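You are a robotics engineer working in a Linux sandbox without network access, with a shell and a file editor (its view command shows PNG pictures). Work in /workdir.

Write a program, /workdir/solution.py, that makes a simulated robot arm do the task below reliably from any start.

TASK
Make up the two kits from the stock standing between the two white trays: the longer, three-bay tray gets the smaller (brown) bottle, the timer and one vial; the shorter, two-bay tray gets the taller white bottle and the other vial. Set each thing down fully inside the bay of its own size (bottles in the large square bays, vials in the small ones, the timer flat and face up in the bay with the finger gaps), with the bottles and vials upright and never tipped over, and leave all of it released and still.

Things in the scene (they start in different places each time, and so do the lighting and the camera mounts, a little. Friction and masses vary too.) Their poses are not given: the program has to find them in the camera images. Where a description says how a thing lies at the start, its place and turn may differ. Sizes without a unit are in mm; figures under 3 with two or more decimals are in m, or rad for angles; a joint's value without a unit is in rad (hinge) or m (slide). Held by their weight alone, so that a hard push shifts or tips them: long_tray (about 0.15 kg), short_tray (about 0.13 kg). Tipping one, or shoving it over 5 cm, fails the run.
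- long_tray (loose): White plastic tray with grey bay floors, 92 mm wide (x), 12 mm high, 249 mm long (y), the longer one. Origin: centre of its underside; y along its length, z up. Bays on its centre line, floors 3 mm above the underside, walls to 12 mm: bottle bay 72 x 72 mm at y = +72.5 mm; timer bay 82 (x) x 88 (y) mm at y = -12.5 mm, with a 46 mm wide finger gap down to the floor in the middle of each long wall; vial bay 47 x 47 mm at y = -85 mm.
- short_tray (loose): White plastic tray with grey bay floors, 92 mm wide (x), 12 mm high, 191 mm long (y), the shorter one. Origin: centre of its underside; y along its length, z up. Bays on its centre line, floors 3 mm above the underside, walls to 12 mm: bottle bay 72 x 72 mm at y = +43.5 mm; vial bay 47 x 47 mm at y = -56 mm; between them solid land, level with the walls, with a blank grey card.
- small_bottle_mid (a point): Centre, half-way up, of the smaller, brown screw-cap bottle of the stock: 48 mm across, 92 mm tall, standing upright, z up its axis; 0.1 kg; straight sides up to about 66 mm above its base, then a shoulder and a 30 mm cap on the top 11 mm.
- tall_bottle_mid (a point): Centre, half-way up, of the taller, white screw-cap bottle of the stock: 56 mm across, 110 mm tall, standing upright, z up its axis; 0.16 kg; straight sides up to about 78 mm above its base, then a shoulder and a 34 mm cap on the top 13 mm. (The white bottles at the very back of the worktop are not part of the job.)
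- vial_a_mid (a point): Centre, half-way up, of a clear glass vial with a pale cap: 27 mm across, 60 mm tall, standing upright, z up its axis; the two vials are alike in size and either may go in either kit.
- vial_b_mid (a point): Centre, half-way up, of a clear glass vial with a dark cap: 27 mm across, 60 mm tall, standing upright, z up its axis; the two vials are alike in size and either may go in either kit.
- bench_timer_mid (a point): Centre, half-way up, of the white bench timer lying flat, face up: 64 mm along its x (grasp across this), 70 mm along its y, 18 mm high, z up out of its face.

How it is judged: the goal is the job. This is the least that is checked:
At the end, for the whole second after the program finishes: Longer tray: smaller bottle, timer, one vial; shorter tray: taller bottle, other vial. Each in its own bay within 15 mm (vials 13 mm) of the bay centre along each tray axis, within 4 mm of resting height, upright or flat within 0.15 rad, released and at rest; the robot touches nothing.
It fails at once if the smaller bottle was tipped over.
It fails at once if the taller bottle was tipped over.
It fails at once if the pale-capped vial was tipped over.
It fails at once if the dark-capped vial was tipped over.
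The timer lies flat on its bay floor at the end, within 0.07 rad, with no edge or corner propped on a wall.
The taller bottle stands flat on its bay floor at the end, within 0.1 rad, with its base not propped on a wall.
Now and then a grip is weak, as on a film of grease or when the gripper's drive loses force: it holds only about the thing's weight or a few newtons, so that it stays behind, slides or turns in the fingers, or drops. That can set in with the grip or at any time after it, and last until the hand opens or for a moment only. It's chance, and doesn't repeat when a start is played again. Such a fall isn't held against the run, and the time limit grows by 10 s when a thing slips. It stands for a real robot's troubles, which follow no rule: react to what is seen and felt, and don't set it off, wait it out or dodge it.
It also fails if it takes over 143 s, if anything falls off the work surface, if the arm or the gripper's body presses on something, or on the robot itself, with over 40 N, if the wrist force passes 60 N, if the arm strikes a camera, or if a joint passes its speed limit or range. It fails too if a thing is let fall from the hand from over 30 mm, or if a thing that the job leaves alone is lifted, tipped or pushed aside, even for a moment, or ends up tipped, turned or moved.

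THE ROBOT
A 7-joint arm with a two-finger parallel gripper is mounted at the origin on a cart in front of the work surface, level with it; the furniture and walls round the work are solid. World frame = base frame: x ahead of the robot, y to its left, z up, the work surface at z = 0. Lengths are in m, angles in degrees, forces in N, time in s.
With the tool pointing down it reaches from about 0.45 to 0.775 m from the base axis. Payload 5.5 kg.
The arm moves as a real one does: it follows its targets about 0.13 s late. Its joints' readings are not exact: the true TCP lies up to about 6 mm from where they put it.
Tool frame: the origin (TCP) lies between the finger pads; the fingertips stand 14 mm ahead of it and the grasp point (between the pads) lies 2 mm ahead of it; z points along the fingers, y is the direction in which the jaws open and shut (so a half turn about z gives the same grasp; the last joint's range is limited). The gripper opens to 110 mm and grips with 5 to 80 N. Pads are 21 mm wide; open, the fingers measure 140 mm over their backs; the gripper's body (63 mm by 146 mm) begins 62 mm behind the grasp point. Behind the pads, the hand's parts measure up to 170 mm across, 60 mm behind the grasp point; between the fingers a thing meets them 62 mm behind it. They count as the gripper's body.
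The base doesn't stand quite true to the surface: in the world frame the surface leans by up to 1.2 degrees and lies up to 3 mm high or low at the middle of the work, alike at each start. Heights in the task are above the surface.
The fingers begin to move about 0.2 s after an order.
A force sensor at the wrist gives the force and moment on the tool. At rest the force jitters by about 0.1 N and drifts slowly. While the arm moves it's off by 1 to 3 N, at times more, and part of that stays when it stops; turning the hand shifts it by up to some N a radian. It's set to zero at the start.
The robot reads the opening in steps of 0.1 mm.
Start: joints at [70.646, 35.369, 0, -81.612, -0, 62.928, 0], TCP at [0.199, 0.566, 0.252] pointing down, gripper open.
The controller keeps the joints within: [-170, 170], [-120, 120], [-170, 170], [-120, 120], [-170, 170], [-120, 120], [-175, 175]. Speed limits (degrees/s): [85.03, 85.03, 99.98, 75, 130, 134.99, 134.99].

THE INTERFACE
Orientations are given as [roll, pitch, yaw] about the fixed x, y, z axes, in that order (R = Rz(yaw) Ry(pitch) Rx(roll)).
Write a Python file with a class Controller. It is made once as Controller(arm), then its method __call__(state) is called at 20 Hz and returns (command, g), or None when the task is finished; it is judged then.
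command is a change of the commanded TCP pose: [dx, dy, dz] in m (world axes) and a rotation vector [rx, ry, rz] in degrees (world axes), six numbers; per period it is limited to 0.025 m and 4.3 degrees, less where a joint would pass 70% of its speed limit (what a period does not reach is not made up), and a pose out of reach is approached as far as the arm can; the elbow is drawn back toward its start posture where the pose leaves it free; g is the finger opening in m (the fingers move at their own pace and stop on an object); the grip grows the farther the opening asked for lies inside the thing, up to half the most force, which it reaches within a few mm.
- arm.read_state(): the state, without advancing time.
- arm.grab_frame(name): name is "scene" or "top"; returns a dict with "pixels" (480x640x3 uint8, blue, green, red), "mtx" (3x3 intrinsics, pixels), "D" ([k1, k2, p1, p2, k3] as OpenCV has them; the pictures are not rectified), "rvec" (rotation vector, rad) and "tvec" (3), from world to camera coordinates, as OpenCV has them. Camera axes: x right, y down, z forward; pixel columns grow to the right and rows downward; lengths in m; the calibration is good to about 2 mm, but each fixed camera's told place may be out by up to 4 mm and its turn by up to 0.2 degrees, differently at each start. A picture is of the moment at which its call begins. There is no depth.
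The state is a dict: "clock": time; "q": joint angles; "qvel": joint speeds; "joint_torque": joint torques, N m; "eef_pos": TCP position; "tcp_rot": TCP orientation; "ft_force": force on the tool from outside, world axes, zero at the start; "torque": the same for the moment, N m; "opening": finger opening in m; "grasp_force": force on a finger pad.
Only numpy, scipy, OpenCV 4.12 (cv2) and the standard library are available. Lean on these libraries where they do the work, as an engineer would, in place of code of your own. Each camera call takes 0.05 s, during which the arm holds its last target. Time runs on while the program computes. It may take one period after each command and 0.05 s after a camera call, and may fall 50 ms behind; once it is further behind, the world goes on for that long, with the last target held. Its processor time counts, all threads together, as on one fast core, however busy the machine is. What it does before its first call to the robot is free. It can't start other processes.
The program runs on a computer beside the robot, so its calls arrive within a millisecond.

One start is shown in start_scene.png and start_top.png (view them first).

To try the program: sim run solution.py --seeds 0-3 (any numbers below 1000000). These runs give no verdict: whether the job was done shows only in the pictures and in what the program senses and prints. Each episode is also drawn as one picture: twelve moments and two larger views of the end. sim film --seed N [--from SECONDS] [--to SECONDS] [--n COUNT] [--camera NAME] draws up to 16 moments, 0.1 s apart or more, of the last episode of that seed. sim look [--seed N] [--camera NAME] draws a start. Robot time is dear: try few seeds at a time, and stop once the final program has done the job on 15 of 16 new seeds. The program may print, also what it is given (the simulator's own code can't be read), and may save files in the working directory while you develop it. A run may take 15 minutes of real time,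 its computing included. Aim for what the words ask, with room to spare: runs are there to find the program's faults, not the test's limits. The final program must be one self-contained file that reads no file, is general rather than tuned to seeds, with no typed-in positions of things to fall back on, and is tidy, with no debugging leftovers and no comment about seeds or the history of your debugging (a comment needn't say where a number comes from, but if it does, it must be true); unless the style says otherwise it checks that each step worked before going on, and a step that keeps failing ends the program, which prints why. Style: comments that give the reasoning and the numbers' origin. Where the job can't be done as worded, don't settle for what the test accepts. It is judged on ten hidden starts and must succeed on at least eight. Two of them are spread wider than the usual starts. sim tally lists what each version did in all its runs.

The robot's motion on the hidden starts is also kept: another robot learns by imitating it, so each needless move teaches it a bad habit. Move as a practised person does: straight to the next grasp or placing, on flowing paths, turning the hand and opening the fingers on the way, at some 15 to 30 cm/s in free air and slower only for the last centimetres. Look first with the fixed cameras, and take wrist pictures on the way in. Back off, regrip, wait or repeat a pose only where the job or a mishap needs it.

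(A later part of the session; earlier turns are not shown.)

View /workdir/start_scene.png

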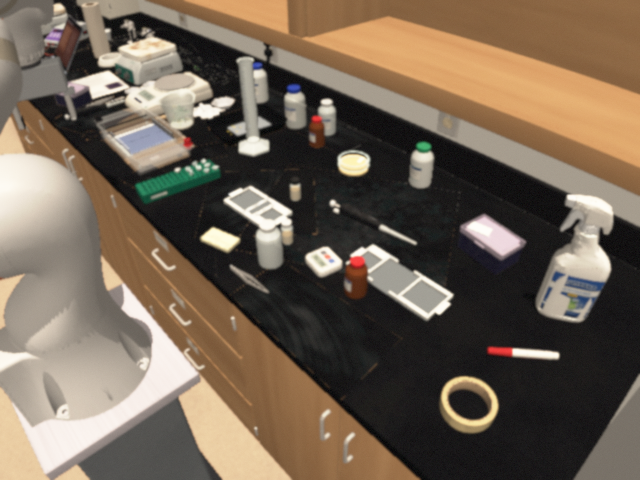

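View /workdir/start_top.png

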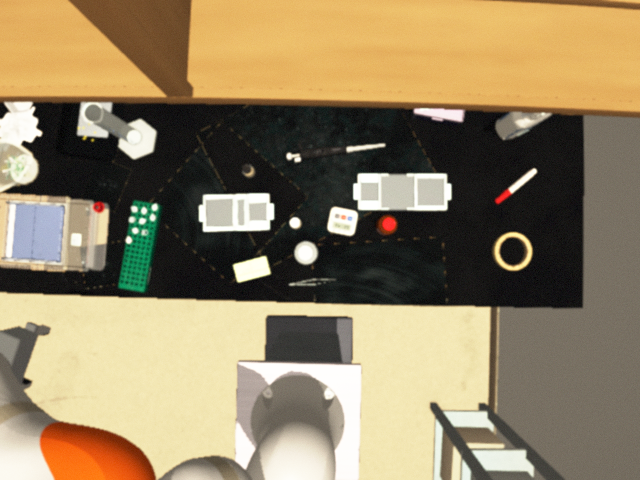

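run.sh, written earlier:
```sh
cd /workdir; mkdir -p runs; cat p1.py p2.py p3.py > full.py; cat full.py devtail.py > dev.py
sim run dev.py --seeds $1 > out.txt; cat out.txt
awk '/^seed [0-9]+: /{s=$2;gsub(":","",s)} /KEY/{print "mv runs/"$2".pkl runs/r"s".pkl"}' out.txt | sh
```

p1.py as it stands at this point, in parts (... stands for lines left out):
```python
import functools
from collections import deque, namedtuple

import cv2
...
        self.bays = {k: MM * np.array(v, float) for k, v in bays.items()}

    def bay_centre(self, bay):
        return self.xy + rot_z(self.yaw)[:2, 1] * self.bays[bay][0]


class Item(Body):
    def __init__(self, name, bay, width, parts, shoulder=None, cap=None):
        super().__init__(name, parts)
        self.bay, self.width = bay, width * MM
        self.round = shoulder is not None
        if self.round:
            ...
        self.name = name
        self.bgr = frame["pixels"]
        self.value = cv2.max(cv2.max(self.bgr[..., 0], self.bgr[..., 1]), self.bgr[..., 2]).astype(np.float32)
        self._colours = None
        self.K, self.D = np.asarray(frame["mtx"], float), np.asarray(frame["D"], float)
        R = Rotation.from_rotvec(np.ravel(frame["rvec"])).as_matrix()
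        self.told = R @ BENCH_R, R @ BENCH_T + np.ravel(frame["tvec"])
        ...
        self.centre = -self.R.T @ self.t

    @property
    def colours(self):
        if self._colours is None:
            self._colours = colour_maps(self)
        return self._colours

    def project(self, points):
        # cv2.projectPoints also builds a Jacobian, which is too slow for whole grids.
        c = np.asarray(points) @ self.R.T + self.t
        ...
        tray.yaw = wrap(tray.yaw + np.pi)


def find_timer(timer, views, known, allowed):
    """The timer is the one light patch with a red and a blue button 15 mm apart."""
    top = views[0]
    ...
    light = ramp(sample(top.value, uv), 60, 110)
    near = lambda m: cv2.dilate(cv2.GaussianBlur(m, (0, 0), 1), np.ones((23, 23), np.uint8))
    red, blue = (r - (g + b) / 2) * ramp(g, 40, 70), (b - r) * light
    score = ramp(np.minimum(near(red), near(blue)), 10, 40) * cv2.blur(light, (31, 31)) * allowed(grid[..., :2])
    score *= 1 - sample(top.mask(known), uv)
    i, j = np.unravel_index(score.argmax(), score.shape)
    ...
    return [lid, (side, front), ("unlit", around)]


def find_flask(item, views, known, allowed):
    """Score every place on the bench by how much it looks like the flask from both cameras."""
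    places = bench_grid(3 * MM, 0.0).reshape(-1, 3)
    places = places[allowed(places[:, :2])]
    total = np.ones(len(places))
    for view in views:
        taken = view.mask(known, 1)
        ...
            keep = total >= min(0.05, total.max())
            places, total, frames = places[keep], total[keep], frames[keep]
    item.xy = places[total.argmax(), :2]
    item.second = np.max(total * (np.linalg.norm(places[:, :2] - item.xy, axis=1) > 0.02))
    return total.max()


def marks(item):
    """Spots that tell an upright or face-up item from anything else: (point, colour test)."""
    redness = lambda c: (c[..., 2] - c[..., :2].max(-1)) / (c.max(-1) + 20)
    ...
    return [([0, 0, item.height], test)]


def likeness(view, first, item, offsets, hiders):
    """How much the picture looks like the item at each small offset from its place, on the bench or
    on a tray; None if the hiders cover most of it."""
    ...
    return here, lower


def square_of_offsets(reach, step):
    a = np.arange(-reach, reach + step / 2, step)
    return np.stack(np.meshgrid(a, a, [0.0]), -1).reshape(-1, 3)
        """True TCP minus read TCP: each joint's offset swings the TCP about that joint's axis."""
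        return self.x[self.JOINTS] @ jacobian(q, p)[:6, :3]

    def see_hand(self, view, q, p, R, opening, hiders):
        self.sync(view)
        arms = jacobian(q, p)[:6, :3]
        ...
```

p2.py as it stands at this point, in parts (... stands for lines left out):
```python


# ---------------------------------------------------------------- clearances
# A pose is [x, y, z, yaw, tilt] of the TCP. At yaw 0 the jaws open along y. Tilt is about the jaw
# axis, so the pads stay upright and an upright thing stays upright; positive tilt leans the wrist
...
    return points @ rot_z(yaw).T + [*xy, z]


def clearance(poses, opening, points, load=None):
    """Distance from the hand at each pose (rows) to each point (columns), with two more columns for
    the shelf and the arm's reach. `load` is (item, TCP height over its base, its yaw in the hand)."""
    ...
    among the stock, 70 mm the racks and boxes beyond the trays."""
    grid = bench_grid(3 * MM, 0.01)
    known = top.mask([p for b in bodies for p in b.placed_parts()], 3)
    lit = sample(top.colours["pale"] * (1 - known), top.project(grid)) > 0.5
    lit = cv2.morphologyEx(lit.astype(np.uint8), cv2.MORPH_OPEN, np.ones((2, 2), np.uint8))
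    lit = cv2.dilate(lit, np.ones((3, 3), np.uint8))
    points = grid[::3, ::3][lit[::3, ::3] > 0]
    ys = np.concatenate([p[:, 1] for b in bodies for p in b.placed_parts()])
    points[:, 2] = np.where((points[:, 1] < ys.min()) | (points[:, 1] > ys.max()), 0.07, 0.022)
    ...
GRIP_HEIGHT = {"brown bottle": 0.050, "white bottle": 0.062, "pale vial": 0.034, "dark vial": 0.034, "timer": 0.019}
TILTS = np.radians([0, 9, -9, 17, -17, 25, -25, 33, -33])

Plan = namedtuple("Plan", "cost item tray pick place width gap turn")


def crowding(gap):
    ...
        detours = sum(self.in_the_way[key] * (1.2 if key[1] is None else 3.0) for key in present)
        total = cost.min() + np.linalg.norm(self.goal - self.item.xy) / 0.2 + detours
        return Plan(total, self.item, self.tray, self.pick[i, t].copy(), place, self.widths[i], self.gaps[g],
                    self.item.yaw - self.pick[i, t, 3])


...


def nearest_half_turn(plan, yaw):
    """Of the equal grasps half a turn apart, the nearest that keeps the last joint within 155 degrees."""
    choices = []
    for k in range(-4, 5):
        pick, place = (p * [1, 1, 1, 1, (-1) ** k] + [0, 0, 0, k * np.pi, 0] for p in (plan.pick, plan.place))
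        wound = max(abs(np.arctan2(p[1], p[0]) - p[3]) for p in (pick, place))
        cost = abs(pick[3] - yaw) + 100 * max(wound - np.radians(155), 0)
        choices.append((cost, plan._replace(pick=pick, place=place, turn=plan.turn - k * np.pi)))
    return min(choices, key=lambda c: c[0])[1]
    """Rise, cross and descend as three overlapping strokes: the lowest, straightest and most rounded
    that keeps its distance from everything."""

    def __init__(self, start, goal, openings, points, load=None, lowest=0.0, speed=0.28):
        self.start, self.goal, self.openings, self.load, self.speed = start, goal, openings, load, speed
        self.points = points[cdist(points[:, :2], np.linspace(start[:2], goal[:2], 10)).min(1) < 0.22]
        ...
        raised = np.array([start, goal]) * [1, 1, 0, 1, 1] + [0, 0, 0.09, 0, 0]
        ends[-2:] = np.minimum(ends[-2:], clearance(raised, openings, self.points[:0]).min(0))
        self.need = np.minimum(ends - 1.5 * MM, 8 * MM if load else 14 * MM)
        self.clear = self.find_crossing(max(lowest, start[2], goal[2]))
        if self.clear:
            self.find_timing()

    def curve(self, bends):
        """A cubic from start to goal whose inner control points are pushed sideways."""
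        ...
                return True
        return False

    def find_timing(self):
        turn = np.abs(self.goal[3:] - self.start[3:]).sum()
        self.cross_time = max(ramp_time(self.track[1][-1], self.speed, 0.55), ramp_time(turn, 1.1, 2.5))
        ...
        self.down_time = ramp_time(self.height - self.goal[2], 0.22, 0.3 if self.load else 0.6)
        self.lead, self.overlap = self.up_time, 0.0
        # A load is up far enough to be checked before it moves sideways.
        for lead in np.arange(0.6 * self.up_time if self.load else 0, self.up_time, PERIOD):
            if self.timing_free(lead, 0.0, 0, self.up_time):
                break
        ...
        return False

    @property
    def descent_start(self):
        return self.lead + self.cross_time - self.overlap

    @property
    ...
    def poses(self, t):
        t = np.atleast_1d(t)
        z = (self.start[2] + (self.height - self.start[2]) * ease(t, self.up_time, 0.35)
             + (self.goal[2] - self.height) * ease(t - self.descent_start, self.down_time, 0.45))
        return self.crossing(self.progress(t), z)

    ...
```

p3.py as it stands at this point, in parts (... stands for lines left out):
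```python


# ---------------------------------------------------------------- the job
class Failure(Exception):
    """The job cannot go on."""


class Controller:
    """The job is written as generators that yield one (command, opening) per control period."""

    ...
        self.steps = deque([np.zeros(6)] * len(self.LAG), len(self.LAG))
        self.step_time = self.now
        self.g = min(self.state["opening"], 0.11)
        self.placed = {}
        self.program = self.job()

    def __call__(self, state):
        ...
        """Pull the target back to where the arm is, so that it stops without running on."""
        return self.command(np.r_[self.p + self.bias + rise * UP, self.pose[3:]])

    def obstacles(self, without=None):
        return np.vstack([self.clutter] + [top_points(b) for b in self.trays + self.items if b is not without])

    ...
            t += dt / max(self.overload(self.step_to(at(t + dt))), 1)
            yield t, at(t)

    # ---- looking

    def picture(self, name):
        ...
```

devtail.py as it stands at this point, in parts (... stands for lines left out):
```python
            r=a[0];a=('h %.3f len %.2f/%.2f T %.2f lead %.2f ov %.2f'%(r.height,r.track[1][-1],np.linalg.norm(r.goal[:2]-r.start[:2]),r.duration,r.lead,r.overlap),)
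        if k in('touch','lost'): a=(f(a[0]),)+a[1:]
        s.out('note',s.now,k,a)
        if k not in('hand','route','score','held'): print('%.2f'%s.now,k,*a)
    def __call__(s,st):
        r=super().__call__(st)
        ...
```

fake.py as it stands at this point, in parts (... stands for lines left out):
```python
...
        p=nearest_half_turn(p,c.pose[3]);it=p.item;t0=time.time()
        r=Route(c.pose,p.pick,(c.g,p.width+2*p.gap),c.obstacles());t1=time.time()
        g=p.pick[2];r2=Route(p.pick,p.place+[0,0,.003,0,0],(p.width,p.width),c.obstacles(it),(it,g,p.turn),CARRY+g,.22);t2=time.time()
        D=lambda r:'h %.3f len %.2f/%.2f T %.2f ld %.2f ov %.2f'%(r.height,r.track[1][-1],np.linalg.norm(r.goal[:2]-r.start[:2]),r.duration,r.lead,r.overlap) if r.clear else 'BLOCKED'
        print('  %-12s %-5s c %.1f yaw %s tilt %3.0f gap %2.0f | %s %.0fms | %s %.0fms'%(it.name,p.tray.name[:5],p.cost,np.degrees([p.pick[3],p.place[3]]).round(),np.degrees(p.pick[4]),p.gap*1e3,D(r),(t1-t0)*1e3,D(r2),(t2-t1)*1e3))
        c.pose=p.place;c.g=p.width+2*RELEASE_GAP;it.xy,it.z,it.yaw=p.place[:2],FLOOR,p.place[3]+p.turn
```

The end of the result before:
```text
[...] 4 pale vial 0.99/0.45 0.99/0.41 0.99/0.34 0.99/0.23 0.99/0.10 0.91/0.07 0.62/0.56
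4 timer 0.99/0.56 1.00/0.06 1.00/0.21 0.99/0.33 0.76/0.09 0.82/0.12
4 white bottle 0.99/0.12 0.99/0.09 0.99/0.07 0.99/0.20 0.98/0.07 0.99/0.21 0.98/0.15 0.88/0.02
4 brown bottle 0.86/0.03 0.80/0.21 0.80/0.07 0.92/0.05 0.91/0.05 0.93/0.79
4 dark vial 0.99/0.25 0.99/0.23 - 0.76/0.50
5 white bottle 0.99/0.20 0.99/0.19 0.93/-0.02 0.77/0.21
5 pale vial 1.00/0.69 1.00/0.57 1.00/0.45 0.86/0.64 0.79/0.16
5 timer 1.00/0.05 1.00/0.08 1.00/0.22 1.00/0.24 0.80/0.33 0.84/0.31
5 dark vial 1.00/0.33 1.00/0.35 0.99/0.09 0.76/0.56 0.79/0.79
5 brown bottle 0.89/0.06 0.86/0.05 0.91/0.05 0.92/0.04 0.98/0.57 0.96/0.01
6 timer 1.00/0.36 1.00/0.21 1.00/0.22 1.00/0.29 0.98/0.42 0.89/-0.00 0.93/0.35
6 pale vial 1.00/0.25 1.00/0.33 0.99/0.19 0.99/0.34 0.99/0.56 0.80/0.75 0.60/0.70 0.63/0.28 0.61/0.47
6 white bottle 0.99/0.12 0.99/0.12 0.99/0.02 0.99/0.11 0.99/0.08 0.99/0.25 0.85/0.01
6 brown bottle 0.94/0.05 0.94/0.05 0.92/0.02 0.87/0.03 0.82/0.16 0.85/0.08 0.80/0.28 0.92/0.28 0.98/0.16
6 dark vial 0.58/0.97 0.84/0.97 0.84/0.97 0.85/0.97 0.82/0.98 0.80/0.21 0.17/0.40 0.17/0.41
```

```bash
cd /workdir; python3 - <<'E'
s=open('p1.py').read()
a=s.index('def likeness');b=s.index('def square_of_offsets')
s=s[:a]+'''def likeness(view, item, offsets, hiders):
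    """How much the picture looks like the item at each small offset from its place, on the bench or
    on a tray; None if the hiders cover much of it."""
    parts = item.placed_parts()
    points, normals = view.outline(parts, hiders)
    if len(points) < 0.55 * len(view.outline(parts)[0]):
        return None
    middle = item.origin() + item.height / 2 * UP
    points = points + (view.project(middle + offsets) - view.project(middle))[:, None]
    # Edges that the empty trays showed already prove nothing.
    weight = 1.05 - view.first.contrast(points, normals) * sample(view.first.on_tray, points)
    score = np.sum(weight * view.contrast(points, normals) ** 2, 1) / (weight.sum(1) + 0.05 * len(normals))
    hidden = view.mask(hiders)
    for point, test in marks(item):
        at = item.origin() + rot_z(item.yaw) @ point
        if not sample(hidden, view.project(at[None]))[0]:
            score *= 0.4 + 0.6 * test(sample(view.bgr, view.project(at + offsets)).astype(np.float32))
    return score


def has_slid(view, parts, hiders):
    """Whether a held thing's lower edge shows more clearly further down than where it should be.
    Only edges against the bench count: a tray behind it has plenty of its own."""
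    points, normals = view.outline(parts, hiders)
    points, normals = (a[normals[:, 1] > 0.5] for a in (points, normals))
    if len(points) < 6:
        return False
    slides, middle = np.arange(-4, 34), parts[0].mean(0)
    points = points + (view.project(middle - MM * np.outer(slides, UP)) - view.project(middle))[:, None]
    here, below = points[slides <= 4], points[slides >= 9]
    bench = 1 - sample(np.maximum(view.first.on_tray, view.mask(hiders, 2)), below)
    lower = np.mean(bench * np.tanh(view.edge_strength(below, normals) / 25), 1).max()
    return lower > max(0.88, view.contrast(here, normals).mean(1).max() + 0.08)


'''+s[b:]
s=s.replace(", known, allowed):",", known):").replace(" * allowed(grid[..., :2])","").replace("    places = places[allowed(places[:, :2])]\n","")
s=s.replace("    item.second = np.max(total * (np.linalg.norm(places[:, :2] - item.xy, axis=1) > 0.02))\n","")
s=s.replace('''        self._colours = None
''','').replace('''    @property
    def colours(self):
        if self._colours is None:
            self._colours = colour_maps(self)
        return self._colours
''','''    @functools.cached_property
    def colours(self):
        return colour_maps(self)
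''')
open('p1.py','w').write(s)

s=open('p2.py').read()
a=s.index('    lit = sample(top.colours');b=s.index('    points = grid[::3')
s=s[:a]+'''    lit = sample(np.maximum(top.colours["pale"], top.colours["red"]) * (1 - known), top.project(grid)) > 0.5
    lit = cv2.morphologyEx(lit.astype(np.uint8), cv2.MORPH_OPEN, np.ones((2, 2), np.uint8))
    # A pipette's black handle does not show: where a thin light rod points at something within
    # 160 mm, count the stretch between as taken, 24 mm wide. (A grid cell is 3 mm.)
    cells = cv2.findNonZero(lit)
    for blob in cv2.findContours(lit, cv2.RETR_EXTERNAL, cv2.CHAIN_APPROX_NONE)[0]:
        centre, size, _ = cv2.minAreaRect(blob)
        if max(size) > 25 and min(size) < 7:
            axis = cv2.fitLine(blob, cv2.DIST_L2, 0, 0.01, 0.01)[:2, 0]
            along, aside = ((cells[:, 0] - centre) @ np.array([axis, [-axis[1], axis[0]]]).T).T
            along = along[(np.abs(aside) < 4) & (np.abs(along) < max(size) / 2 + 53)]
            if np.ptp(along) > max(size) + 20:
                cv2.line(lit, *(np.round(centre + s * axis).astype(int).tolist() for s in (along.min(), along.max())), 1, 6)
    lit = cv2.dilate(lit, np.ones((3, 3), np.uint8))
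'''+s[b:]
s=s.replace('''        self.clear = self.find_crossing(max(lowest, start[2], goal[2]))
        if self.clear:
            self.find_timing()
''','''        lowest = max(lowest, start[2], goal[2])
        if not self.find_crossing(lowest):
            self.need = np.minimum(self.need, 4 * MM)
            if not self.find_crossing(lowest):
                raise Failure(f"no clear way to {np.round(goal[:3], 3)}")
        self.find_timing()
''')
a=s.index('    def find_timing');b=s.index('    @property\n    def descent_start')
s=s[:a]+'''    def find_timing(self):
        """Start across as early, and start down as early, as the clearances allow."""
        turn = np.abs(self.goal[3:] - self.start[3:]).sum()
        self.cross_time = max(ramp_time(self.track[1][-1], self.speed, 0.55), ramp_time(turn, 1.1, 2.5))
        self.up_time = ramp_time(self.height - self.start[2], 0.25, 0.7)
        quickest = self.down_time = ramp_time(self.height - self.goal[2], 0.22, 0.3 if self.load else 0.6)
        self.overlap = 0.0
        # A load is mostly up, its grip proven, before it moves sideways.
        for self.lead in [*np.arange(0.6 * self.up_time if self.load else 0, self.up_time, PERIOD), self.up_time]:
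            if self.free_between(0, self.up_time):
                break
        end = self.lead + self.cross_time
        # An empty hand may sink all along the way; a load stays at its carrying height. Either way
        # the last quarter second is straight down.
        longest = min(quickest - 0.25 if self.load else 1.8, end - self.up_time, self.cross_time)
        for self.overlap in [*np.arange(longest, 0, -1.5 * PERIOD), 0.0]:
            self.down_time = max(quickest, self.overlap + 0.25)
            if self.free_between(end - self.overlap, end):
                break

    def free_between(self, t0, t1):
        t = np.linspace(t0, t1, 3 + int((t1 - t0) / 0.04))
        return self.free(self.poses(t), self.opening(t))

'''+s[b:]
s=s.replace("self.down_time, 0.45))","self.down_time, 0.6))")
s=s.replace('''# ---------------------------------------------------------------- clearances''','''class Failure(Exception):
    """The job cannot go on."""


# ---------------------------------------------------------------- clearances''')
open('p2.py','w').write(s)

s=open('p3.py').read()
s=s.replace('''class Failure(Exception):
    """The job cannot go on."""


''','''# Pad force below which a thing is not trusted to stay: 20 times its weight, which leaves a threefold
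# margin at the friction of about 0.08 that weak grips have shown. A sound grip reads 40 N.
SAFE_PAD_FORCE = {"brown bottle": 20, "white bottle": 32, "pale vial": 6, "dark vial": 6, "timer": 12}
HOVER = 2.5 * MM  # a set-down slows to a creep this far above the expected floor
CREEP = 0.014     # m/s
MAX_TRIES = 4     # grips per item


''')
s=s.replace('''        self.placed = {}
''','''        self.first = {}                                                     # each camera's first picture
        self.placed = {}                                                    # item: tray
        self.unconfirmed = set()                                            # placed, not yet seen there
        self.felt = set()                                                   # felt to stand on the bay floor
        self.doubtful = None                                                # an item to look for
        self.tries = Counter()
''')
a=s.index('    def halt');b=s.index('    def obstacles')
s=s[:a]+'''    def halt(self, share=0.0, rise=0.0):
        """Pull the target back toward the arm, leaving it `share` of the way it still had to go."""
        here = self.p + self.bias
        return self.command(np.r_[here + share * (self.pose[:3] - here) + rise * UP, self.pose[3:]])

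'''+s[b:]
s=s[:s.index('    # ---- looking')]+'''    def travel(self, route, pictures=(), goal_now=None, early=0.0):
        """Move the empty hand, ending `early` seconds before the route does or when a picture raises a
        doubt. Returns the poses that remain."""
        path = self.follow(route, goal_now or (lambda: route.goal[:3]), pictures, self.look_in_passing)
        doubt = self.doubtful
        for t, pose in path:
            if self.doubtful is not doubt:
                yield self.halt(share=1.0)
                break
            self.g = route.opening(t)
            yield self.command(pose)
            if t >= route.duration - early:
                break
        return (pose for _, pose in path)

    # ---- looking

    def picture(self, name):
        self.read(self.arm.read_state())
        view = self.estimator.sync(View(name, self.arm.grab_frame(name)))
        view.first = self.first.setdefault(name, view)
        view.q, view.tcp, view.tool, view.opening = self.q, self.p, self.R, self.state["opening"]
        self.read(self.arm.read_state())
        return view

    def hand_in(self, view):
        tcp = view.tcp + self.estimator.tcp_error(view.q, view.tcp)
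        return [part @ view.tool.T + tcp for part in hand_parts(view.opening)]

    def robot_in(self, view):
        return self.hand_in(view) + arm_parts(view.q)

    def in_front(self, view, body):
        distance = lambda b: np.linalg.norm(b.origin() + b.height / 2 * UP - view.centre)
        return [p for item in self.items if item is not body and item.xy is not None
                and (isinstance(body, Tray) or distance(item) < distance(body)) for p in item.placed_parts()]

    def measure(self, body, views, top_reach=3, scene_reach=2):
        """Refine a body's place: the top view on its own first, then both views into the filter."""
        top, scene = views
        hiders = lambda view: self.in_front(view, body) + self.robot_in(view)
        for reach in (top_reach, 1):
            self.estimator.place(body)
            seen = self.estimator.see_body(top, body, hiders(top), reach)
        self.estimator.see_body(scene, body, hiders(scene), scene_reach)
        self.estimator.sync(top)
        return seen

    def survey(self):
        """Find everything, large things first: each one found explains pixels that could mislead the
        search for the next, and the trays line the two cameras up with each other."""
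        views = self.picture("top"), self.picture("scene")
        known = []
        for tray in self.trays:
            score = find_tray(tray, views, known)
            orient_tray(tray, views)
            # The cameras' stated errors allow their pictures to disagree by some 7 pixels.
            if score < 0.5 or not self.measure(tray, views, scene_reach=7):
                raise Failure(f"cannot find the {tray.name}")
            known += tray.placed_parts()
        for view in views:
            view.on_tray = view.mask(known, 2)
        for item in self.items:
            score = find_item(item, views, known)
            self.note('score', item.name, score)
            if score < 0.2:
                raise Failure(f"cannot find the {item.name}")
            self.estimator.place(item)
            known += item.placed_parts()
        for item in self.items:
            self.measure(item, views)
        self.clutter = find_clutter(views[0], self.trays + self.items)

    def look_in_passing(self):
        view = self.picture("scene")
        self.estimator.see_hand(view)
        self.note('hand', self.estimator.fit and self.estimator.fit[0])
        self.confirm(view)

    def confirm(self, view):
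        """Check on the things set down so far. Filled bays score 0.4 to 0.9, empty ones mostly under
        0.2; in between, or if the view is blocked, the question stays open."""
        for item in [item for item in self.items if item in self.unconfirmed]:
            score = likeness(view, item, square_of_offsets(6 * MM, 2 * MM), self.in_front(view, item) + self.robot_in(view))
            self.note('confirm', item.name, view.name, None if score is None else round(score.max(), 2))
            if score is not None and score.max() > 0.38:
                self.unconfirmed.remove(item)
            elif score is not None and score.max() < 0.2:
                self.doubtful = item

    def search_near(self, item, views, reach, step, turns):
        """Move the item to where it best fits both pictures near its present place; returns the fit."""
        offsets = square_of_offsets(reach, step)
        others = np.array([other.xy for other in self.items if other is not item])
        offsets = offsets[cdist(item.xy + offsets[:, :2], others).min(1) > 0.025]
        best = (0.0, item.xy, item.yaw)
        for item.yaw in item.yaw + np.radians([0] if item.round else turns):
            scores = [likeness(v, item, offsets, self.in_front(v, item) + self.robot_in(v)) for v in views]
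            scores = [s for s in scores if s is not None and len(s)]
            if scores:
                score = np.prod(scores, axis=0) ** (1 / len(scores))
                if score.max() > best[0]:
                    best = (score.max(), item.xy + offsets[score.argmax(), :2], item.yaw)
        fit, item.xy, item.yaw = best
        item.z = support_height(item, self.trays)
        return fit

    def look_again(self):
        """Swing the arm out of both cameras' way and find the doubtful item, and the trays it may have
        knocked. The scene camera stands to the right, so the arm goes left."""
        item = self.doubtful
        bearing = np.arctan2(item.xy[1], item.xy[0]) + np.radians(35)
        yaw = np.clip(self.pose[3], bearing - LAST_JOINT, bearing + LAST_JOINT)
        aside = np.array([0.47 * np.cos(bearing), 0.47 * np.sin(bearing), 0.17, yaw, 0.0])
        # The item's place is uncertain, so the hand leaves straight up.
        yield from self.travel(Route(self.pose, aside, (self.g, self.g), self.obstacles(), straight_up=True))
        yield from self.hold(0.1)
        views = top, _ = self.picture("top"), self.picture("scene")
        for tray in self.trays:
            parts = tray.placed_parts()
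            if len(top.outline(parts, self.robot_in(top))[0]) > 0.75 * len(top.outline(parts)[0]):
                self.measure(tray, views, top_reach=8)
        for other, tray in self.placed.items():
            other.xy = tray.bay_centre(other.bay)
            self.estimator.place(other, 3 * MM)
        expected = item.xy, item.z, item.yaw
        found = self.relocate(item, views)
        self.note('relocate', item.name, found, item.xy.round(4), item.z, round(np.degrees(item.yaw)))
        if not found and item not in self.felt:
            raise Failure(f"the {item.name} is nowhere to be seen upright")
        if found:
            self.placed.pop(item, None)
            for tray in self.homes(item):
                if tray.holds(item):
                    self.placed[item] = tray
        else:
            print(f"The {item.name} was felt to stand in its bay but cannot be made out there.")
            item.xy, item.z, item.yaw = expected
            self.estimator.place(item, 3 * MM)
        self.unconfirmed.discard(item)
        self.doubtful = None

    def relocate(self, item, views):
        """Search round the place where the item was let go, then the whole bench."""
        for whole_bench in (False, True):
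            if whole_bench:
                known = [p for b in self.trays + self.items if b is not item for p in b.placed_parts()]
                find_item(item, views, known + self.robot_in(views[0]))
                item.z = 0.0
            else:
                self.search_near(item, views, 0.06, 3 * MM, np.arange(-40, 41, 8))
            fit = self.search_near(item, views, 9 * MM, 1 * MM, np.arange(-6, 7, 2))
            self.note('fit', whole_bench, round(fit, 2))
            if fit > 0.42:
                self.estimator.place(item, 3 * MM)
                if item.z == 0:
                    self.measure(item, views, top_reach=2)
                return True
        return False

    # ---- the steps of the job

    def homes(self, item):
        long_tray, short_tray = self.trays
        trays = {"brown bottle": [long_tray], "timer": [long_tray], "white bottle": [short_tray]}.get(item.name, self.trays)
        return [t for t in trays if all((other.bay, at) != (item.bay, t) for other, at in self.placed.items())]

    def plan(self):
        todo = {item: self.homes(item) for item in self.items if item not in self.placed}
        fixed = np.vstack([self.clutter] + [top_points(b) for b in self.trays + list(self.placed)])
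        return plan_job(todo, fixed, self.pose[:2], self.first["scene"].centre)

    def approach(self, plan):
        """Go to the grasp. One picture checks the last set-down as the hand leaves it; later ones line
        the hand up with the cameras. The fingers answer 0.2 s late, so the grip takes over early."""
        route = Route(self.pose, plan.pick, (self.g, plan.width + 2 * plan.gap), self.obstacles())
        self.note('route', route)
        last = route.duration - 0.65
        pictures = [min(route.up_time + 0.1, last - 0.3), last] if self.placed else [last - 0.9, last - 0.45, last]
        return (yield from self.travel(route, pictures, lambda: np.r_[plan.item.xy, plan.pick[2]], early=0.15))

    def grip(self, plan, arrival):
        """Close at 5 cm/s a finger, gently enough to centre a vial. Returns whether the item is held."""
        shut = plan.width - 6 * MM
        for _ in range(round(1.1 / PERIOD)):
            if self.g <= shut and self.state["grasp_force"] > 34:
                break
            self.g = max(self.g - 5 * MM, shut)
            pose = next(arrival, self.pose)
            yield self.command(pose if self.state["opening"] > plan.width + 3 * MM else self.pose)
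        return abs(self.state["opening"] - plan.width) < 4 * MM

    def release(self, plan):
        self.g = plan.width + 2 * RELEASE_GAP
        for _ in range(round(1.0 / PERIOD)):
            if self.state["opening"] > plan.width + 2 * MM:
                return
            yield self.command(self.pose)
        raise Failure("the fingers do not open")

    def bring(self, held, base_now, yaw, lowest, watch):
        """Take the held item until its base stands at base_now(). Returns how that ended: "seated",
        "unfelt" (down, but no floor felt), "early" (met something too high), "slipping" or "gone"."""
        item = held.plan.item
        goal_now = lambda: base_now() + held.tcp_offset(self.estimator, yaw) + HOVER * UP
        route = Route(self.pose, np.r_[goal_now(), yaw, self.pose[4]], (held.plan.width,) * 2, self.obstacles(item),
                      held.load, lowest, speed=0.22)  # a vial that lands at up to 0.25 m/s stays upright
        self.note('route', route)

        def look():
            view = self.picture("scene")
            self.estimator.see_hand(view)
            self.note('hand', self.estimator.fit and self.estimator.fit[0])
            others = [p for other in self.items if other is not item for p in other.placed_parts()]
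            held.slid = has_slid(view, held.parts(self.estimator, view), self.hand_in(view)[1:3] + others)

        # One picture as the lift ends, one in time to correct the aim.
        pictures = [route.up_time - 0.05, max(route.descent_start - 0.2, route.up_time + 0.2)] if watch else []
        rest, eased = self.force[2], False
        for t, pose in self.follow(route, goal_now, pictures, look):
            pad = self.state["grasp_force"]
            height = self.p[2] + self.bias[2] - route.goal[2] + HOVER
            if pad < 0.3:
                yield self.halt(share=0.4)
                return "gone"
            if watch and not eased and (pad < SAFE_PAD_FORCE[item.name] or held.slid):
                self.note('slip', round(pad, 1), held.slid, round(height, 4), round(float(route.progress(t)), 2))
                yield self.halt(share=0.4 if t > route.lead + 0.2 else 0.0)
                return "slipping"
            if pad > 36:
                held.firm = self.state["opening"]
            # Arm and bench are stiff, some 70 N/mm. A grip eased to about 10 N lets the thing slide
            # instead, which keeps a set-down under 30 N. Ordered now, that takes hold on the way down.
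            if not eased and t + 0.25 > route.descent_start and (
                    not watch or route.poses(t + 0.2)[0, 2] < route.goal[2] + 0.021):
                self.g, eased = held.firm + 0.15 * MM, True
            if t < route.descent_start:
                rest += 0.2 * (self.force[2] - rest)
            elif self.force[2] - rest > (3.5 if height < 6 * MM else 6.0):
                self.note('touch', self.p + self.estimator.tcp_error(self.q, self.p) - goal_now() + HOVER * UP)
                yield self.halt(rise=0.4 * MM)
                return "seated" if height < 4.5 * MM else "early"
            # A weak grip cannot press hard enough for the floor to be felt.
            if height < (-0.5 * MM if pad < 5 else -6 * MM):
                yield self.halt()
                return "unfelt"
            yield self.command(pose - [0, 0, CREEP * max(t - route.duration + 0.15, 0), 0, 0])

    def landing_spot(self, held, xy):
        """The nearest piece of bare bench with room for the item and the opening fingers."""
        spots = xy + square_of_offsets(0.1, 0.01)[:, :2]
        spots = spots[np.argsort(np.linalg.norm(spots - xy, axis=1))]
        for tray in self.trays:
            spots = spots[~within((spots - tray.xy) @ rot_z(tray.yaw)[:2, :2], tray.half)]
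        spots = spots[spots[:, 0] > SEARCH_X[0] + 0.04]
        points = self.obstacles(held.plan.item)
        points = points[np.linalg.norm(points[:, :2] - xy, axis=1) < 0.22]
        poses = np.c_[spots, np.tile([held.height, *self.pose[3:]], (len(spots), 1))]
        room = clearance(poses, held.plan.width + 2 * RELEASE_GAP, points, held.load).min(1)
        return spots[np.argmax(np.minimum(room, 6 * MM))]

    def transfer(self, plan, arrival):
        """Grip, carry and set down one item. A weak grip does not mend until the hand has opened, so
        the item is put down at once: back where it stood for a new grip, or on the nearest safe spot."""
        item, tray = plan.item, plan.tray
        bay = lambda: np.r_[tray.bay_centre(item.bay), FLOOR + plan.drop]
        while True:
            self.tries[item] += 1
            if self.tries[item] > MAX_TRIES:
                raise Failure(f"the {item.name} could not be placed in {MAX_TRIES} tries")
            if not (yield from self.grip(plan, arrival)):
                yield from self.release(plan)
                self.doubtful = item
                return
            held = Held(plan, self.q, self.p, self.pose[3], self.state["opening"])
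            outcome = yield from self.bring(held, bay, plan.place[3], CARRY + held.height, watch=True)
            here = lambda: self.pose[:2] - held.tcp_offset(self.estimator, self.pose[3])[:2]
            if outcome != "slipping" or np.linalg.norm(here() - item.xy) > 3 * MM:
                break
            print(f"Weak grip on the {item.name}: putting it back to grip again.")
            outcome = yield from self.bring(held, item.origin, held.yaw, 0.0, watch=False)
            if outcome not in ("seated", "unfelt"):
                break
            yield from self.release(plan)
            arrival = iter(())

        in_bay = outcome in ("seated", "unfelt")
        if outcome in ("slipping", "early"):
            print(f"The {item.name} is not held or seated as it should be: putting it down.")
            spot = self.landing_spot(held, here())
            in_bay = outcome == "slipping" and (np.linalg.norm(bay()[:2] - here()) < np.linalg.norm(spot - here()) + 0.02)
            base, yaw = (bay, plan.place[3]) if in_bay else (lambda: np.r_[spot, 0.0], self.pose[3])
            lowest = self.pose[2] + (0.02 if outcome == "early" else 0.0)
            outcome = yield from self.bring(held, base, yaw, lowest, watch=False)
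            in_bay = in_bay and outcome in ("seated", "unfelt")
        yield from self.release(plan)
        self.note('outcome', outcome, in_bay) if outcome != 'seated' or not in_bay else None

        item.xy, item.yaw = here(), self.pose[3] + plan.turn
        item.z = support_height(item, self.trays)
        self.estimator.place(item, 3 * MM)
        self.felt.discard(item)
        if in_bay:
            self.placed[item] = tray
            self.unconfirmed.add(item)
            if outcome == "seated":
                self.felt.add(item)
        else:
            self.doubtful = item

    def withdraw(self):
        """Lift the fingertips 40 mm clear of what is under them, and take a last look."""
        points = self.obstacles()
        under = points[np.linalg.norm(points[:, :2] - self.pose[:2], axis=1) < 0.04, 2]
        goal = np.r_[self.pose[:2], max(under.max(initial=0) + 0.054, self.pose[2]), self.pose[3:]]
        yield from self.travel(Route(self.pose, goal, (self.g, self.g), points))
        yield from self.hold(0.1)
        for name in ("scene", "top"):
            if self.unconfirmed:
                self.confirm(self.picture(name))
        # What was neither felt nor seen in its bay is worth moving the arm for.
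        self.doubtful = self.doubtful or next((i for i in self.items if i in self.unconfirmed - self.felt), None)

    def job(self):
        self.survey()
        plans = []
        while True:
            if self.doubtful:
                yield from self.look_again()
                plans = []
            if len(self.placed) == len(self.items):
                yield from self.withdraw()
                if not self.doubtful:
                    print("Both kits are made up.")
                    return
                continue
            plans = plans or self.plan()
            plan = nearest_half_turn(plans.pop(0), self.pose[3])
            self.note('plan', plan)
            arrival = yield from self.approach(plan)
            if not self.doubtful:
                yield from self.transfer(plan, arrival)
'''
s=s.replace('''class Controller:''','''class Held:
    """An item in the hand, by the arm's readings at the moment of the grip."""

    def __init__(self, plan, q, p, yaw, opening):
        self.plan, self.q, self.p, self.yaw = plan, q, p, yaw
        self.firm = opening  # the opening under full force
        self.slid = False
        self.height = plan.pick[2] - plan.item.z
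        self.load = plan.item, self.height, plan.turn

    def tcp_offset(self, estimator, yaw):
        """From the item's base to the TCP with the hand at this yaw, by the latest estimates."""
        return rot_z(yaw - self.yaw) @ (self.p + estimator.tcp_error(self.q, self.p) - self.plan.item.origin())

    def parts(self, estimator, view):
        yaw = np.arctan2(-view.tool[0, 1], view.tool[1, 1])
        base = view.tcp + estimator.tcp_error(view.q, view.tcp) - self.tcp_offset(estimator, yaw)
        return [part @ rot_z(yaw + self.plan.turn).T + base for part in self.plan.item.parts]


class Controller:''')
open('p3.py','w').write(s)

s=open('p2.py').read()
s=s.replace("lowest=0.0, speed=0.28):","lowest=0.0, speed=0.28, straight_up=False):").replace("        self.find_timing()\n","        self.find_timing(1.0 if straight_up else 0.6 if load else 0.0)\n")
s=s.replace("def find_timing(self):","def find_timing(self, rise_first):").replace("np.arange(0.6 * self.up_time if self.load else 0, self.up_time","np.arange(rise_first * self.up_time, self.up_time")
s=s.replace("        # A load is mostly up, its grip proven, before it moves sideways.\n","").replace("        self.find_timing(1.0","        # A load is mostly up, its grip proven, before it moves sideways.\n        self.find_timing(1.0")
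s=s.replace("max(wound - np.radians(155), 0)","max(wound - LAST_JOINT, 0)").replace("keeps the last joint within 155 degrees","keeps the last joint in range")
s=s.replace("\nPlan = namedtuple(\"Plan\", \"cost item tray pick place width gap turn\")","""LAST_JOINT = np.radians(155)  # the last joint reads about bearing - yaw, and ends at 175 degrees

# pick, place: poses; width: across the grasp; gap: from each open finger to the item; turn: the
# item's yaw in the hand; drop: how far above the floor it is let go.
Plan = namedtuple("Plan", "cost item tray pick place width gap turn drop")""")
s=s.replace("                    self.item.yaw - self.pick[i, t, 3])","                    self.item.yaw - self.pick[i, t, 3], place[2] - self.place[0, t, 2])")
s=s.replace('''def clearance(''','''def support_height(item, trays):
    """What an item at its place rests on: the bench, a bay floor, or (leaning) a tray's wall."""
    for tray in trays:
        if cdist([item.xy], top_points(tray)[:, :2]).min() < item.width / 2 - 3 * MM:
            return tray.height - 2 * MM
        if within((item.xy - tray.xy) @ rot_z(tray.yaw)[:2, :2], tray.half):
            return FLOOR
    return 0.0


def clearance(''')
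open('p2.py','w').write(s)

s=open('p1.py').read()
s=s.replace("import deque, namedtuple","import Counter, deque, namedtuple")
s=s.replace('''* self.bays[bay][0]
''','''* self.bays[bay][0]

    def holds(self, item):
        """Whether the item lies inside its bay, give or take 2 mm of measuring error."""
        local = (np.vstack(item.placed_parts())[:, :2] - self.bay_centre(item.bay)) @ rot_z(self.yaw)[:2, :2]
        return within(local, self.bays[item.bay][1:] / 2 + 2 * MM).all()
''')
s=s.replace('''def marks(''','''def find_item(item, views, known):
    return (find_flask if item.round else find_timer)(item, views, known)


def marks(''')
a=s.index('    def see_hand')
s=s[:a]+'''    def see_hand(self, view):
        self.sync(view)
        arms = jacobian(view.q, view.tcp)[:6, :3]
        tcp = lambda x: view.tcp + x[self.JOINTS] @ arms
        parts = [part @ view.tool.T + tcp(self.x) for part in hand_parts(view.opening)]
        fit = view.align(parts[:3], parts[3:] + arm_parts(view.q)[:2], reach=6)
        self.fit = fit
        if fit is not None:
            self.sighting(view, tcp, fit[0], fit[1])
'''
open('p1.py','w').write(s)
s=open('devtail.py').read()
s=s.replace("('hand','route','score','held')","('hand','route','score') and not (k=='confirm' and a[2] and a[2]>.38)")
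open('devtail.py','w').write(s)
s=open('fake.py').read().replace(" if r.clear else 'BLOCKED'","")
open('fake.py','w').write(s)
E
python3 fake.py 0 2 7 11; bash run.sh 2,6 | grep -v -E "KEY|drawn"
```

```text
0 survey 0.64 plan 0.06 558
  dark vial    short c 2.2 yaw [30. 30.] tilt   0 gap 12 | h 0.263 len 0.60/0.60 T 3.01 ld 0.00 ov 1.05 11ms | h 0.064 len 0.39/0.39 T 2.66 ld 0.25 ov 0.32 5ms
  timer        long  c 3.0 yaw [101.  97.] tilt   0 gap 12 | h 0.102 len 0.29/0.29 T 2.07 ld 0.25 ov 0.83 22ms | h 0.049 len 0.35/0.32 T 2.50 ld 0.25 ov 0.32 12ms
  white bottle short c 1.7 yaw [60. 60.] tilt   0 gap 12 | h 0.114 len 0.21/0.20 T 1.60 ld 0.10 ov 0.40 13ms | h 0.092 len 0.34/0.34 T 2.42 ld 0.25 ov 0.32 4ms
  brown bottle long  c 2.3 yaw [45. 45.] tilt   0 gap 12 | h 0.143 len 0.15/0.15 T 1.56 ld 0.25 ov 0.57 15ms | h 0.080 len 0.44/0.44 T 2.91 ld 0.25 ov 0.32 4ms
  pale vial    long  c 2.2 yaw [120. 120.] tilt  -9 gap 12 | h 0.131 len 0.18/0.18 T 2.27 ld 0.25 ov 0.61 20ms | h 0.065 len 0.28/0.28 T 2.17 ld 0.25 ov 0.32 4ms
2 survey 0.51 plan 0.06 615
  timer        long  c 2.4 yaw [79. 83.] tilt   0 gap 12 | h 0.263 len 0.64/0.64 T 3.03 ld 0.00 ov 1.80 4ms | h 0.049 len 0.28/0.24 T 2.16 ld 0.25 ov 0.32 9ms
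  dark vial    long  c 1.6 yaw [135. 105.] tilt   0 gap 12 | h 0.086 len 0.14/0.14 T 1.62 ld 0.10 ov 0.46 15ms | h 0.064 len 0.20/0.20 T 1.83 ld 0.25 ov 0.32 4ms
  white bottle short c 0.8 yaw [60. 60.] tilt   0 gap 12 | h 0.140 len 0.46/0.46 T 2.54 ld 0.15 ov 0.48 29ms | h 0.092 len 0.15/0.15 T 1.60 ld 0.25 ov 0.32 4ms
  pale vial    short c 1.5 yaw [30. 45.] tilt   0 gap 12 | h 0.143 len 0.27/0.27 T 1.99 ld 0.25 ov 0.70 21ms | h 0.064 len 0.26/0.26 T 2.07 ld 0.25 ov 0.32 5ms
  brown bottle long  c 2.0 yaw [60. 60.] tilt   0 gap 12 | h 0.128 len 0.18/0.17 T 1.64 ld 0.25 ov 0.59 19ms | h 0.080 len 0.41/0.38 T 2.77 ld 0.25 ov 0.32 11ms
7 survey 0.56 plan 0.05 545
  timer        long  c 5.5 yaw [76. 94.] tilt   0 gap  7 | h 0.263 len 0.68/0.68 T 3.19 ld 0.00 ov 1.73 4ms | h 0.049 len 0.32/0.31 T 2.34 ld 0.25 ov 0.32 5ms
  brown bottle long  c 1.2 yaw [60. 60.] tilt   0 gap 12 | h 0.102 len 0.15/0.14 T 1.39 ld 0.10 ov 0.47 12ms | h 0.080 len 0.22/0.22 T 1.90 ld 0.25 ov 0.32 4ms
  pale vial    long  c 0.8 yaw [60. 75.] tilt   0 gap 12 | h 0.131 len 0.20/0.20 T 1.57 ld 0.10 ov 0.65 16ms | h 0.064 len 0.12/0.12 T 1.45 ld 0.25 ov 0.32 4ms
  white bottle short c 4.1 yaw [45. 45.] tilt   9 gap 12 | h 0.141 len 0.18/0.18 T 1.66 ld 0.25 ov 0.56 16ms | h 0.093 len 0.48/0.47 T 3.08 ld 0.25 ov 0.32 5ms
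  dark vial    short c 0.8 yaw [60. 60.] tilt   0 gap 12 | h 0.144 len 0.24/0.24 T 1.91 ld 0.25 ov 0.58 17ms | h 0.064 len 0.15/0.15 T 1.57 ld 0.25 ov 0.32 4ms
11 survey 0.50 plan 0.06 510
  timer        long  c 1.8 yaw [118.  82.] tilt -17 gap 12 | h 0.263 len 0.60/0.60 T 2.90 ld 0.00 ov 1.80 4ms | h 0.051 len 0.12/0.12 T 1.52 ld 0.25 ov 0.32 4ms
  pale vial    long  c 1.6 yaw [30. 60.] tilt   0 gap 12 | h 0.099 len 0.19/0.19 T 1.91 ld 0.10 ov 0.38 19ms | h 0.064 len 0.26/0.26 T 2.08 ld 0.25 ov 0.32 4ms
  brown bottle long  c 0.5 yaw [60. 60.] tilt   0 gap 12 | h 0.128 len 0.24/0.24 T 1.78 ld 0.15 ov 0.59 20ms | h 0.080 len 0.09/0.09 T 1.31 ld 0.25 ov 0.32 4ms
  white bottle short c 0.6 yaw [60. 60.] tilt   0 gap 12 | h 0.127 len 0.40/0.40 T 2.44 ld 0.25 ov 0.49 23ms | h 0.092 len 0.11/0.11 T 1.42 ld 0.25 ov 0.32 4ms
  dark vial    short c 1.1 yaw [60. 60.] tilt   0 gap 12 | h 0.143 len 0.14/0.14 T 1.53 ld 0.25 ov 0.61 13ms | h 0.064 len 0.19/0.19 T 1.78 ld 0.25 ov 0.32 5ms
seed 2: ran (28.62 s, 0.57 s of it while the program computed)
  peaks (forces smoothed over 0.04 s; joint_speed as a share of its limit): {'wrist_N': 23.68, 'joint_speed': 0.64}
  printed:
    0.10 plan timer -> long tray cost 2.4 pick [562.   37.1] place [444.9 241.2] yaw [79. 83.] tilt 0 gap 12
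    0.72 lostR [1.69836879e-02 9.22923432e-03 2.89386762e-05]
    6.42 touch [-0.  -0.  -0.4]
    6.72 plan dark vial -> long tray cost 1.6 pick [512.1 116.7] place [453.8 313.2] yaw [135. 105.] tilt 0 gap 12
    10.78 touch [ 0. -0. -0.]
    11.07 plan white bottle -> short tray cost 0.8 pick [ 632.  -108.6] place [ 619.2 -261.7] yaw [60. 60.] tilt 0 gap 12
    15.72 touch [-0.1  0.1  0. ]
    16.02 plan pale vial -> short tray cost 1.5 pick [ 351.6 -324.4] place [ 606.  -360.3] yaw [30. 45.] tilt 0 gap 12
    20.68 touch [-0.3  0.   0.6]
    20.98 plan brown bottle -> long tray cost 2.0 pick [ 525.  -214.2] place [434.5 156.9] yaw [60. 60.] tilt 0 gap 12
    26.02 touch [-0.4  0.  -0.4]
    Both kits are made up.
seed 6: ran (32.3 s, 0.5 s of it while the program computed)
  peaks (forces smoothed over 0.04 s; joint_speed as a share of its limit): {'wrist_N': 24.33, 'joint_speed': 0.67}
  printed:
    0.10 plan timer -> long tray cost 3.0 pick [536.  -92.8] place [502.6 242.6] yaw [73. 88.] tilt 0 gap 12
    0.65 lostR [1.69858851e-02 9.22619318e-03 5.69912935e-05]
    7.05 touch [-0.1 -0.  -0. ]
    7.35 plan pale vial -> long tray cost 2.6 pick [ 502.  -172.3] place [505.2 315.1] yaw [60. 60.] tilt 0 gap 12
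    13.35 touch [-0.1 -0.1  0.4]
    13.65 plan white bottle -> short tray cost 1.8 pick [579.1  73.6] place [ 418.4 -234.5] yaw [60. 60.] tilt 0 gap 12
    18.60 touch [-0.   0.1 -0.9]
    18.90 plan brown bottle -> long tray cost 2.4 pick [ 551.8 -308.4] place [499.5 157.7] yaw [45. 45.] tilt 0 gap 12
    24.15 touch [-0.  -0.  -0.7]
    24.45 plan dark vial -> short tray cost 2.1 pick [ 663.4 -181.4] place [ 413.7 -333.9] yaw [30. 30.] tilt 9 gap 12
    29.75 touch [ 0.1  0.  -1.1]
    Both kits are made up.
2 run
```

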